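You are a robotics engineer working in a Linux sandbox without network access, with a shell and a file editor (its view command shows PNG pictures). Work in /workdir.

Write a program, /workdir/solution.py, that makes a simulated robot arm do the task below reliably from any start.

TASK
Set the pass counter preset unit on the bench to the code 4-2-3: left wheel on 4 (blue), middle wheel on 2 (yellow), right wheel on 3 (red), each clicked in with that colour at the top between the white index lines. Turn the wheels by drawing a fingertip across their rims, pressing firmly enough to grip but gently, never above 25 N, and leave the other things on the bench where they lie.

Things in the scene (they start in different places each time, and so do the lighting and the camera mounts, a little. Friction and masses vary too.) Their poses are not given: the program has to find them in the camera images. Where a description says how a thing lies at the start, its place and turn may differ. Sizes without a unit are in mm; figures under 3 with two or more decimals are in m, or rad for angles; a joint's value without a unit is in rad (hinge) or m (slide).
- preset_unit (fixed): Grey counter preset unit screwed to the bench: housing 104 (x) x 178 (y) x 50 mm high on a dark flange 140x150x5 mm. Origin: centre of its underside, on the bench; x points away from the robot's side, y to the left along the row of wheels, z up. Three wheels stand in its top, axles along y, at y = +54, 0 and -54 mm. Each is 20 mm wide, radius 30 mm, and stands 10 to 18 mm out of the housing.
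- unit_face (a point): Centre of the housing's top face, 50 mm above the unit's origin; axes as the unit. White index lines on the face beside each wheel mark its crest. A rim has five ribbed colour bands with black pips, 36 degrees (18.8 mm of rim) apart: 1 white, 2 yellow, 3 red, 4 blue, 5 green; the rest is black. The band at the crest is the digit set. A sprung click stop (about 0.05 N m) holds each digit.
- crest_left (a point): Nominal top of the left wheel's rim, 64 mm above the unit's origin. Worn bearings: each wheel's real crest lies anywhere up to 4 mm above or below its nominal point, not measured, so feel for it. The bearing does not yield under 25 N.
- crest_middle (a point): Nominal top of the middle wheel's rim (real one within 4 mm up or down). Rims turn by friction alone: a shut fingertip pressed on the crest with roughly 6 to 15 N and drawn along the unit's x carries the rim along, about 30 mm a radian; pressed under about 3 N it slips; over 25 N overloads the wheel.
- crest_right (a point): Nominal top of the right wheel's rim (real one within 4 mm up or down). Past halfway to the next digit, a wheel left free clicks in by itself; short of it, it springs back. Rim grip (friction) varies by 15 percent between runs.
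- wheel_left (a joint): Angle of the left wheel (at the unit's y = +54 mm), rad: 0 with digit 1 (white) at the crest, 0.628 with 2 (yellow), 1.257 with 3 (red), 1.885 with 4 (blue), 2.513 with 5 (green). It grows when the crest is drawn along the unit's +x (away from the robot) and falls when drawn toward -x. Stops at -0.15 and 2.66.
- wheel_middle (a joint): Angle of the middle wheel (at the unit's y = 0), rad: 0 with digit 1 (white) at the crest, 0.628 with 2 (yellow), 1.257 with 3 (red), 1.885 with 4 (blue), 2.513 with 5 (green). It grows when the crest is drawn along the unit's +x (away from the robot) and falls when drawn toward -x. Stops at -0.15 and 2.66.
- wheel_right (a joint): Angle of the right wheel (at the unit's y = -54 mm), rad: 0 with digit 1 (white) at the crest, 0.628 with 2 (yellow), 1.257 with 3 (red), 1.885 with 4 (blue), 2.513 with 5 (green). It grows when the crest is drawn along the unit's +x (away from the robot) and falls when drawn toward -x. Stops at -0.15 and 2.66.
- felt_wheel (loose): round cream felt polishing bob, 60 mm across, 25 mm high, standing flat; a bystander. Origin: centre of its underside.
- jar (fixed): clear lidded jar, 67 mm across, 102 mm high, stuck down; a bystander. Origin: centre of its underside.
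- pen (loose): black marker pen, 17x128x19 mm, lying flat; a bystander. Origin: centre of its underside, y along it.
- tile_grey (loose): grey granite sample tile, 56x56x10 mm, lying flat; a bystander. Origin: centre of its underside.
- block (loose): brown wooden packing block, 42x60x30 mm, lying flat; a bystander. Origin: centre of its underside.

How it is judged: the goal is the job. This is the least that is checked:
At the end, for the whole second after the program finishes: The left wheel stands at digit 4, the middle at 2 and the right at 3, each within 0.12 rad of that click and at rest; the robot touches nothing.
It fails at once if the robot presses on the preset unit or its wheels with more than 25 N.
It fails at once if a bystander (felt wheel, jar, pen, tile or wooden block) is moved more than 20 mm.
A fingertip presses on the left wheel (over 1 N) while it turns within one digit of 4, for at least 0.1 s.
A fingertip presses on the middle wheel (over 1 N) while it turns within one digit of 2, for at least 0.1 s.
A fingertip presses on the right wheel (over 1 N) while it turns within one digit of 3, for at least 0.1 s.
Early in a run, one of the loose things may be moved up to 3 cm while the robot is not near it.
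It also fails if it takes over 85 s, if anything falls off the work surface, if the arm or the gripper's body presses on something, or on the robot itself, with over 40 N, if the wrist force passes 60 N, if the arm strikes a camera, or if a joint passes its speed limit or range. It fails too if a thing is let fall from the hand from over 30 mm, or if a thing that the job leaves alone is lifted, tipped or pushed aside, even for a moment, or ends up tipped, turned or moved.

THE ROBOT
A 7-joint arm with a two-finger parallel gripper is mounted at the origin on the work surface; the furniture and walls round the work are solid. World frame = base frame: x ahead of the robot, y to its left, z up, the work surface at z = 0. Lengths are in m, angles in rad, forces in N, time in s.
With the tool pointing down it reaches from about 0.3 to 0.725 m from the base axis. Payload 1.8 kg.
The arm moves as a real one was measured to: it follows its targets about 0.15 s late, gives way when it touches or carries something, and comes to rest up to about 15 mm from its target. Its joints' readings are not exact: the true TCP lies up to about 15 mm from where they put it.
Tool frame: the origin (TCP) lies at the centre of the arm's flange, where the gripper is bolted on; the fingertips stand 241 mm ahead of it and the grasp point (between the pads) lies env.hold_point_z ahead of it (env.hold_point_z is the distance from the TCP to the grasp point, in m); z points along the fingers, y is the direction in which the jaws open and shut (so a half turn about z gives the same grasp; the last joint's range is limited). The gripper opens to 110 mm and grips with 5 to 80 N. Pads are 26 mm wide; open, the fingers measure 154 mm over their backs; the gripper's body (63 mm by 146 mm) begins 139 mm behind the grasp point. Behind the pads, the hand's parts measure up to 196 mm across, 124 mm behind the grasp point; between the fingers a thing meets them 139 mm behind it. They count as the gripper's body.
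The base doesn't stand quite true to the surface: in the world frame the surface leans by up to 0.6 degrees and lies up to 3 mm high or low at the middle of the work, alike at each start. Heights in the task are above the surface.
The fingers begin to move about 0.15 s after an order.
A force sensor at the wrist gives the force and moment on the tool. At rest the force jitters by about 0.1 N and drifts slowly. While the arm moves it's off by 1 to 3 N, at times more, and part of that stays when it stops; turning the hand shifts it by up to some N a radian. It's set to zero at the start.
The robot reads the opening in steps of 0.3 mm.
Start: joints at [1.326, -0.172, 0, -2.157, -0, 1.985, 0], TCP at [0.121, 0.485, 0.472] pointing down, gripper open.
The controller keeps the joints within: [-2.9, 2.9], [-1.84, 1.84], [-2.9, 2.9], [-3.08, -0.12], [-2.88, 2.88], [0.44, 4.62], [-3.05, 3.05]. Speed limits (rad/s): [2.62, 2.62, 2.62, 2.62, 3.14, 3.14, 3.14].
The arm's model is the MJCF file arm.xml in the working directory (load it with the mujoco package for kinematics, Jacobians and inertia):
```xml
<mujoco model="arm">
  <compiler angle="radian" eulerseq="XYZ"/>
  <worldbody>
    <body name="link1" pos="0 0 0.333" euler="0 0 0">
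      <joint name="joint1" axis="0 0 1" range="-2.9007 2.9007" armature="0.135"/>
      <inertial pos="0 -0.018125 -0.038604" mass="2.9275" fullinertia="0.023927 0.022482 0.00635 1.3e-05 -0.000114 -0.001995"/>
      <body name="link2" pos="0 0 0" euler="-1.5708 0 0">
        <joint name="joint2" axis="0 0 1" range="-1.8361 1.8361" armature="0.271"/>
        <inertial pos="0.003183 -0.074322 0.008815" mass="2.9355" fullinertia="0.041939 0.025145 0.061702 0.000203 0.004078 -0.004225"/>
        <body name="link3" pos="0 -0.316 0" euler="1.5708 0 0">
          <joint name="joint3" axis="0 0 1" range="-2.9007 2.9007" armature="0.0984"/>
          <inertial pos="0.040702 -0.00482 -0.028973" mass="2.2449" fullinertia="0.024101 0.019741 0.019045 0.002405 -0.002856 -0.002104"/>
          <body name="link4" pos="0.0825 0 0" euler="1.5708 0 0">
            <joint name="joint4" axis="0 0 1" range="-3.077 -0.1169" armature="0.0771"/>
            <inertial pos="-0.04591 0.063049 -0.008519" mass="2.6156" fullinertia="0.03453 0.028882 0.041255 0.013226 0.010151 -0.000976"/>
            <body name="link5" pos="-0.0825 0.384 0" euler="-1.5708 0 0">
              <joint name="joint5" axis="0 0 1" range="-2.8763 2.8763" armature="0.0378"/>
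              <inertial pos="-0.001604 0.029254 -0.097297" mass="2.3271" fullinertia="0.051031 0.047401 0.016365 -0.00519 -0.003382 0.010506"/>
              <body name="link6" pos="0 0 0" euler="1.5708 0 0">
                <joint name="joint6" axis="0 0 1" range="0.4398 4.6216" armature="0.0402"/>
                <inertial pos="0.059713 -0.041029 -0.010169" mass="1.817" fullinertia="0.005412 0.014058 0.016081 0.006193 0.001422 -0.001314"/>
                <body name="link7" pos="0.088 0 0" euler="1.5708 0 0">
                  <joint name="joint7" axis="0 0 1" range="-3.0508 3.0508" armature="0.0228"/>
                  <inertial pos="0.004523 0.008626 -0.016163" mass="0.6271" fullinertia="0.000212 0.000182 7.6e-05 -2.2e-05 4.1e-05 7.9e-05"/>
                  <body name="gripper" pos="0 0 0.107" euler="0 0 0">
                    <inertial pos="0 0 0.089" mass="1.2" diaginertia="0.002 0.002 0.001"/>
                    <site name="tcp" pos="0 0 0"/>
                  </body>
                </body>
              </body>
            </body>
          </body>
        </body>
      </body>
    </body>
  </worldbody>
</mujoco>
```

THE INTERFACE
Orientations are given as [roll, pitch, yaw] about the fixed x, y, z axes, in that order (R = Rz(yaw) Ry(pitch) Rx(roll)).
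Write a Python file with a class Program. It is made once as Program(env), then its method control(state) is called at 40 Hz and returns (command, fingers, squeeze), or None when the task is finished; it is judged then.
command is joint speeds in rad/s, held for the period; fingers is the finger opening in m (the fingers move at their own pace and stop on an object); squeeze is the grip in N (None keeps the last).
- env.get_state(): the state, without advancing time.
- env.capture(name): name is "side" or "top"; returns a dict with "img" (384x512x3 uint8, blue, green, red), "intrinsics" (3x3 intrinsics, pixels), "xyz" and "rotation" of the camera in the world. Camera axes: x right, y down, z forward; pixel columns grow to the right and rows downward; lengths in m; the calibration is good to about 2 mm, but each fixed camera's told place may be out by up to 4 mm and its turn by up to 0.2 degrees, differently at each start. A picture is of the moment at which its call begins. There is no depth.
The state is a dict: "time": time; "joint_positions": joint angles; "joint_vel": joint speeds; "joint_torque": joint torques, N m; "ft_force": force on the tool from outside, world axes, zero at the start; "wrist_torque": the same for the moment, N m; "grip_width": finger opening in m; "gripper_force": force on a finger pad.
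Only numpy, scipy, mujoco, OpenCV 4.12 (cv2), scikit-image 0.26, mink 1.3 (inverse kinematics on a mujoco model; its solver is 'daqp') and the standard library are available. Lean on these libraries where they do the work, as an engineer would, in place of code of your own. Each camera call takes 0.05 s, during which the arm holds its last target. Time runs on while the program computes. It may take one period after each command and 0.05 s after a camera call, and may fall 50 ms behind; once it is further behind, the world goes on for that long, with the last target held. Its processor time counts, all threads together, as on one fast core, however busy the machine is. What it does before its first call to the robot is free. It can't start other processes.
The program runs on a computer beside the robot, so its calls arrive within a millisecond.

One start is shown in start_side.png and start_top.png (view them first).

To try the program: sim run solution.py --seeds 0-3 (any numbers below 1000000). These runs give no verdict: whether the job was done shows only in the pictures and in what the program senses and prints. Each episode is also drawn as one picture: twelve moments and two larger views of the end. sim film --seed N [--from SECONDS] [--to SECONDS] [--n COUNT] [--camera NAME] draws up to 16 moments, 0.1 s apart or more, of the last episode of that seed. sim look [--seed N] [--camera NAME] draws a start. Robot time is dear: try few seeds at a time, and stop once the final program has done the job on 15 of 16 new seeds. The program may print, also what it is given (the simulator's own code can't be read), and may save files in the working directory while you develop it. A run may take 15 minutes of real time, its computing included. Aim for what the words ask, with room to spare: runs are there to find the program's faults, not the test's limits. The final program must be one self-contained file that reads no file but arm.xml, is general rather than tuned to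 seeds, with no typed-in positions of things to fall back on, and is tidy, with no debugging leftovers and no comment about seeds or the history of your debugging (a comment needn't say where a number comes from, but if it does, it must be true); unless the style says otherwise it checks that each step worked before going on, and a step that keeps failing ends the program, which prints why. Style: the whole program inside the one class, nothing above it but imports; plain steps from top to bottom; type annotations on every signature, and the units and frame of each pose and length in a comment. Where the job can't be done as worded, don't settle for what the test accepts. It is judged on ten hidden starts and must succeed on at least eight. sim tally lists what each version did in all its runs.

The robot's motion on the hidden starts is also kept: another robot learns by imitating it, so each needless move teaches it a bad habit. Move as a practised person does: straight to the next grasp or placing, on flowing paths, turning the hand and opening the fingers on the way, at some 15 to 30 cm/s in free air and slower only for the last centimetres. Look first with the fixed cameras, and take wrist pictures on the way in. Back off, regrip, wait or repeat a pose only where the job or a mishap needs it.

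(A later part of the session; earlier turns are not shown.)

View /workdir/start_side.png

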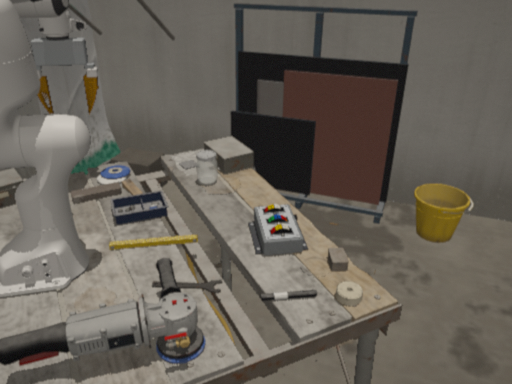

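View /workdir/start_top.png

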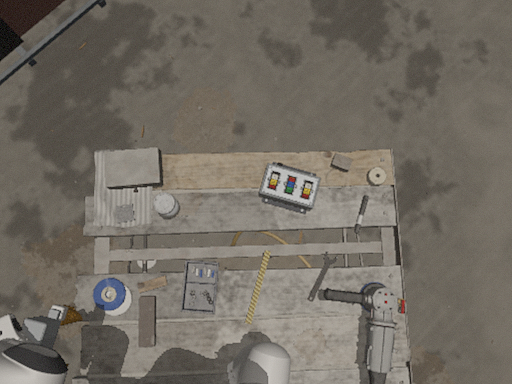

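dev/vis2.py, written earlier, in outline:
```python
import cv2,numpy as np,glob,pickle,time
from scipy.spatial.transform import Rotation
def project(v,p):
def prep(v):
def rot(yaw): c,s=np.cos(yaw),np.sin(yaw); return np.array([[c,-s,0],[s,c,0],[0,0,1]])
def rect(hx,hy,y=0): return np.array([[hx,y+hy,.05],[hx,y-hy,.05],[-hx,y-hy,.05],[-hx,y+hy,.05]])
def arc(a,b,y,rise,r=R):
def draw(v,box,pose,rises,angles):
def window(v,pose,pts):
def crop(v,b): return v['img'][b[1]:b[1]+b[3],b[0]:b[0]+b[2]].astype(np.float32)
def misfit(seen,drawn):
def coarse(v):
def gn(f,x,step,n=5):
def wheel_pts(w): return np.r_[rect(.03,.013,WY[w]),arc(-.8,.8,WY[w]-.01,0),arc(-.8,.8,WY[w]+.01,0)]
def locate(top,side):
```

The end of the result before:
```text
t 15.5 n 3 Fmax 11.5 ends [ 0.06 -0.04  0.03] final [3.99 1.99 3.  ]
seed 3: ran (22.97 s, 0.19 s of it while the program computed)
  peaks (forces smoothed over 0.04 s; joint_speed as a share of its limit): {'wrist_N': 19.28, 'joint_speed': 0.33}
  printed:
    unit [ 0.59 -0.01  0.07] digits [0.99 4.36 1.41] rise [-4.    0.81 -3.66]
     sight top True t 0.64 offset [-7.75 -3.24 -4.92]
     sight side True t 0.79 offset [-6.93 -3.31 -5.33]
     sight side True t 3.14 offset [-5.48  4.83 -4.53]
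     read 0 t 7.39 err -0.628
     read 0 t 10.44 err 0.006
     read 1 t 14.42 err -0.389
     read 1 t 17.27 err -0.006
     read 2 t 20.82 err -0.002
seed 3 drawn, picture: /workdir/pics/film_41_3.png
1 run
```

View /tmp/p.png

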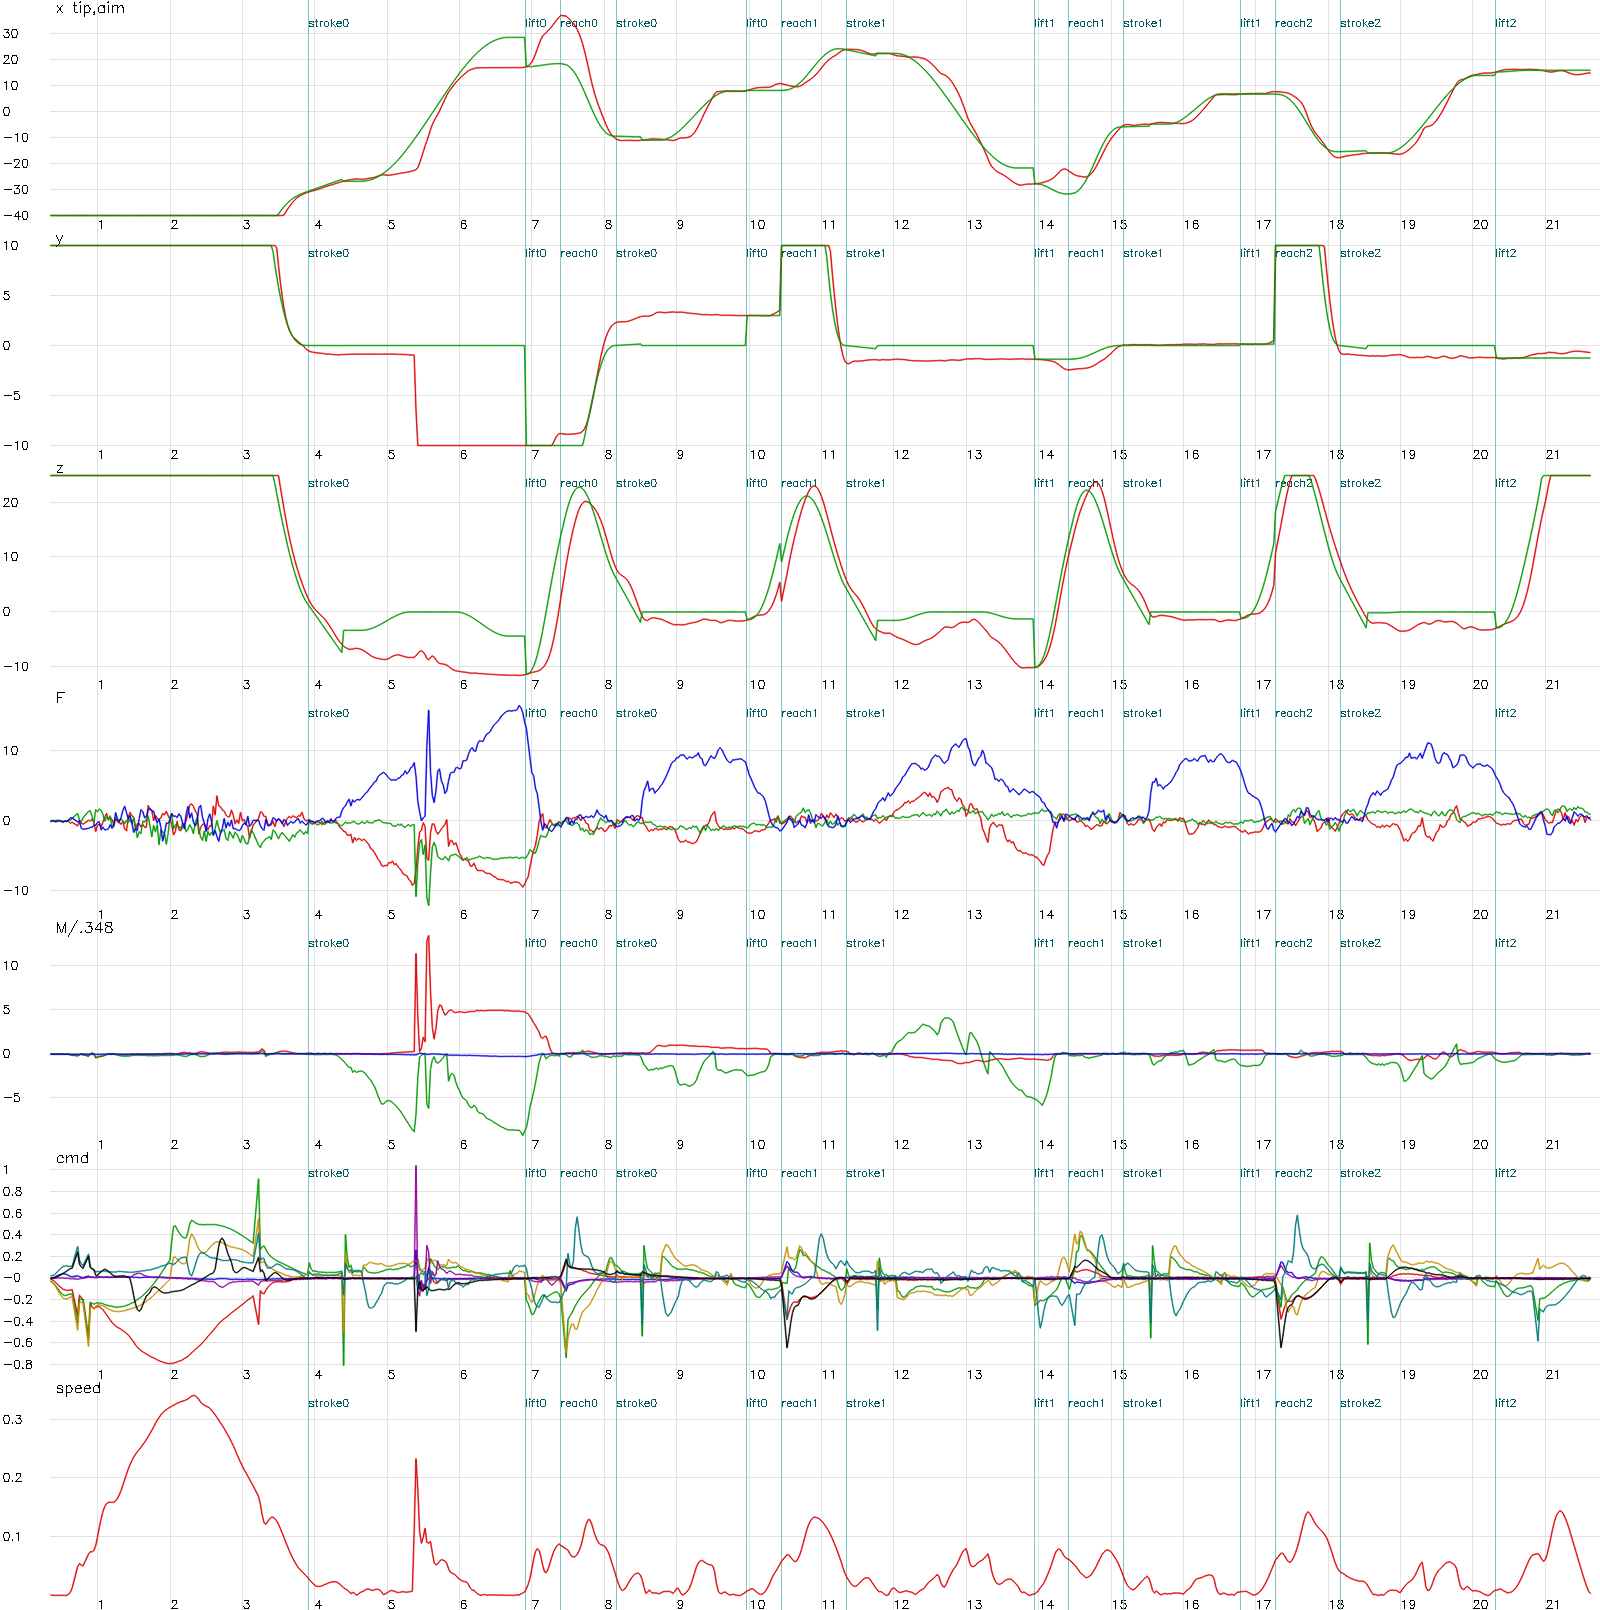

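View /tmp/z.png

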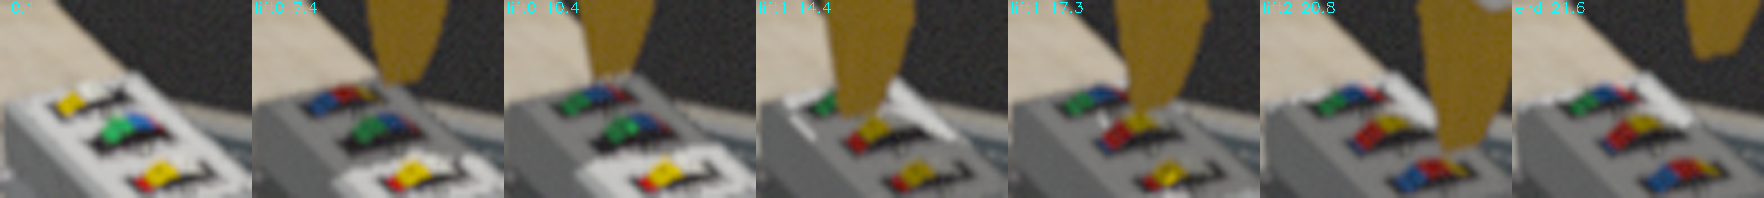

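```bash
cd /workdir; cat > dev/xz.py <<'E'
import sys; sys.path[:0]=['dev','.']
from vis2 import *
files=sorted(glob.glob('data/%s_*'%sys.argv[1]))[-int(sys.argv[2]):]; T=[]
for f in files:
    d=pickle.load(open(f,'rb')); L=d['log']; Rz=rot(d['pose'][2]); C=d['crests']
    segs=[]
    for l in L:
        if l['tag'][:6]=='stroke':
            if not segs or l['time']-segs[-1][-1]['time']>.3: segs.append([])
            segs[-1].append(l)
    for s in segs:
        w=int(s[0]['tag'][-1]); im=np.full((260,600,3),255,np.uint8); P=lambda x,z:(int(300+8*x),int(120-8*z))
        for x in range(-35,36,5): cv2.line(im,P(x,15),P(x,-17),(225,225,225) if x else (150,150,150))
        for z in range(-15,16,5): cv2.line(im,P(-37,z),P(37,z),(225,225,225) if z else (150,150,150))
        xs=np.linspace(-37,37,75); cv2.polylines(im,[np.array([P(x,np.sqrt(900-max(abs(x)-13,0)**2)-30) for x in xs])],False,(0,180,0))
        pts=[(l['tip']-C[w])@Rz*1e3 for l in s]
        for l,p in list(zip(s,pts))[::2]:
            F=l['F']@Rz; cv2.line(im,P(p[0],p[2]),P(p[0]+F[0],p[2]+F[2]),(255,150,100))
        cv2.polylines(im,[np.array([P(p[0],p[2]) for p in pts])],False,(0,0,255),2); cv2.circle(im,P(pts[0][0],pts[0][2]),4,(0,0,0))
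        cv2.putText(im,'%s t%.1f rise %.1f y %.1f..%.1f grip %.1f'%(s[0]['tag'],s[0]['time'],d['rises'][w]*1e3,min(p[1] for p in pts),max(p[1] for p in pts),max(l['grip_width'] for l in s)*1e3),(4,14),0,.5,(0,0,0)); T.append(im)
while len(T)%3: T.append(T[0]*0)
cv2.imwrite('/tmp/g.png',np.vstack([np.hstack(T[i:i+3]) for i in range(0,len(T),3)]))
E
python dev/xz.py w 1; python - <<'E'
import sys; sys.path[:0]=['dev','.']
from vis2 import *
np.set_printoptions(precision=1,suppress=True,linewidth=200)
d=pickle.load(open(sorted(glob.glob('data/w_*'))[-1],'rb')); Rz=rot(d['pose'][2])
for l in d['log']:
    if 4.2<l['time']<6 and (5.2<l['time']<5.65 or round(l['time']*40)%3==0): print('%.2f'%l['time'],(l['tip']-d['crests'][0])@Rz*1e3,l['F']@Rz,l['wrist_torque']@Rz*10,l['tool'][:,2]@Rz*100,l['grip_width'],round(l['gripper_force'],1))
E
sim film --seed 3 --from 4.3 --to 7.3 --n 12 --camera side
```

View /tmp/g.png

```text
4.27 [-27.8  -0.9  -4. ] [ 0.1 -0.2 -0.1] [-0.1  0.2 -0.2] [   0.   -0. -100.] 0.000316 0.0
4.34 [-27.2  -0.9  -5.6] [-1.  -0.7  0.5] [-0.1  1.4 -0.2] [  -0.   -0. -100.] 0.000316 0.6
4.42 [-26.6  -0.9  -6.5] [-1.6 -0.2  2.2] [-0.1  3.5 -0.1] [  -0.1   -0.  -100. ] 0.000316 1.3
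4.49 [-26.2  -0.9  -6.8] [-1.9 -0.3  2.2] [-0.1  5.2 -0. ] [  -0.1   -0.  -100. ] 0.000316 1.7
4.57 [-26.   -0.9  -6.7] [-2.8 -0.3  3. ] [-0.2  7.1 -0.1] [  -0.1   -0.1 -100. ] 0.000316 1.7
4.64 [-26.   -0.9  -6.9] [-2.8 -0.1  3.3] [-0.1  6.7 -0.1] [  -0.1   -0.  -100. ] 0.000316 1.8
4.72 [-25.8  -0.9  -7.5] [-3.1 -0.1  4.1] [-0.1  8.6 -0. ] [  -0.1   -0.  -100. ] 0.000316 2.4
4.79 [-25.5  -0.9  -8.2] [-4.1 -0.3  5.2] [-0.1 11.5  0. ] [  -0.1   -0.  -100. ] 0.000316 3.2
4.87 [-24.8  -0.9  -8.5] [-5.5  0.1  6.3] [-0.1 16.4  0. ] [  -0.   -0. -100.] 0.000316 4.0
4.94 [-24.3  -0.9  -8.7] [-6.5 -0.2  6.9] [-0.2 19.6  0.1] [  -0.1   -0.  -100. ] 0.000316 4.6
5.02 [-24.5  -0.9  -8.5] [-6.  -0.3  6.1] [-0.3 18.3  0.1] [  -0.4   -0.  -100. ] 0.000316 4.2
5.09 [-24.2  -0.9  -8. ] [-6.3 -0.7  5.9] [-0.5 19.7  0.1] [  -0.7   -0.1 -100. ] 0.000316 3.9
5.17 [-23.8  -0.9  -7.9] [-6.8 -0.6  6.2] [-0.7 22.1  0.1] [  -1.2   -0.1 -100. ] 0.000316 4.3
5.22 [-23.6  -0.9  -8.1] [-7.7 -0.8  6.6] [-0.8 24.3  0.1] [  -1.5   -0.1 -100. ] 0.000316 4.7
5.24 [-23.4  -0.9  -8.2] [-7.7 -0.9  7.2] [-0.8 25.4  0.2] [  -1.6   -0.1 -100. ] 0.000316 4.9
5.27 [-23.3  -0.9  -8.3] [-7.9 -0.6  6.8] [-0.9 26.5  0.2] [  -1.8   -0.1 -100. ] 0.000316 5.1
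5.29 [-23.2  -0.9  -8.3] [-8.4 -0.5  7. ] [-0.9 27.6  0.2] [  -2.    -0.1 -100. ] 0.000316 5.3
5.32 [-23.   -1.   -8.3] [-8.7 -0.8  7.6] [-1.  28.7  0.3] [  -2.1   -0.1 -100. ] 0.000316 5.4
5.34 [-22.9  -1.   -8.3] [-9.2 -0.5  7.8] [-1.  29.7  0.2] [  -2.3   -0.1 -100. ] 0.000316 5.6
5.37 [-22.6  -1.   -8.3] [-9.  -0.5  8.4] [-1.1 30.5  0.3] [  -2.4   -0.1 -100. ] 0.000316 5.8
5.39 [-22.3  -6.5  -8. ] [ -7.1 -10.8   6.4] [-39.6  23.7   0.3] [  -2.5   -1.5 -100. ] 0.000632 7.9
5.42 [-21.6 -12.5  -7.6] [-3.9 -5.9  2.8] [-14.9   9.2  -0. ] [ -2.5  -2.5 -99.9] 0.000316 1.4
5.44 [-19.8 -15.2  -7.3] [-1.6 -3.1  1.3] [-1.   1.1 -0.4] [ -2.3  -2.5 -99.9] 0.000316 0.0
5.47 [-17.7 -16.4  -7.2] [-1.3 -2.7  0. ] [-2.4  0.4 -0.3] [ -2.1  -2.5 -99.9] 0.000316 0.0
5.49 [-15.5 -16.1  -7.3] [-0.3 -4.8  0.4] [-6.6 -0.2 -0.1] [  -1.9   -2.4 -100. ] 0.000316 0.0
5.52 [-13.2 -14.3  -7.8] [-0.8 -3.5  0.7] [-5.  -0.  -0.2] [  -1.8   -2.1 -100. ] 0.000316 0.4
5.54 [-11.2 -12.4  -8.5] [ -5.4 -11.   10.8] [-44.5  19.8   0.1] [  -1.8   -1.9 -100. ] 0.000316 9.8
5.57 [ -9.1 -12.6  -8.7] [ -5.6 -12.1  15.9] [-46.8  21.3   0.1] [  -1.6   -2.2 -100. ] 0.000316 10.8
5.59 [ -6.9 -13.6  -8.3] [-1.7 -7.6  7. ] [-25.   6.  -0.] [  -1.4   -2.3 -100. ] 0.000316 4.8
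5.62 [ -5.  -14.4  -8.1] [-0.4 -3.7  3.7] [-10.6   2.3  -0.1] [  -1.2   -2.3 -100. ] 0.000316 1.8
5.64 [ -3.5 -14.8  -8.3] [-0.5 -3.1  2.6] [-6.   1.  -0.1] [  -1.1   -2.2 -100. ] 0.000316 1.0
5.69 [ -1.1 -14.4  -9.2] [-1.9 -5.1  7.2] [-17.    3.4  -0. ] [  -1.   -2. -100.] 0.000316 4.3
5.77 [  3.4 -14.7  -9.5] [-0.8 -5.5  5.2] [-16.9   1.4   0.1] [  -0.7   -2.  -100. ] 0.000316 3.5
5.84 [  7.6 -14.9  -9.9] [-3.6 -5.7  5.8] [-17.   10.5   0.4] [  -0.4   -1.9 -100. ] 0.000316 3.7
5.92 [ 10.4 -15.1 -10.7] [-3.4 -4.9  7. ] [-16.5   8.2   0.4] [  -0.3   -1.7 -100. ] 0.000316 4.2
5.99 [ 12.8 -15.2 -10.9] [-4.7 -5.1  7.4] [-16.7  14.3   0.4] [  -0.1   -1.4 -100. ] 0.000316 5.1
picture: /workdir/pics/part_0_3.png
```

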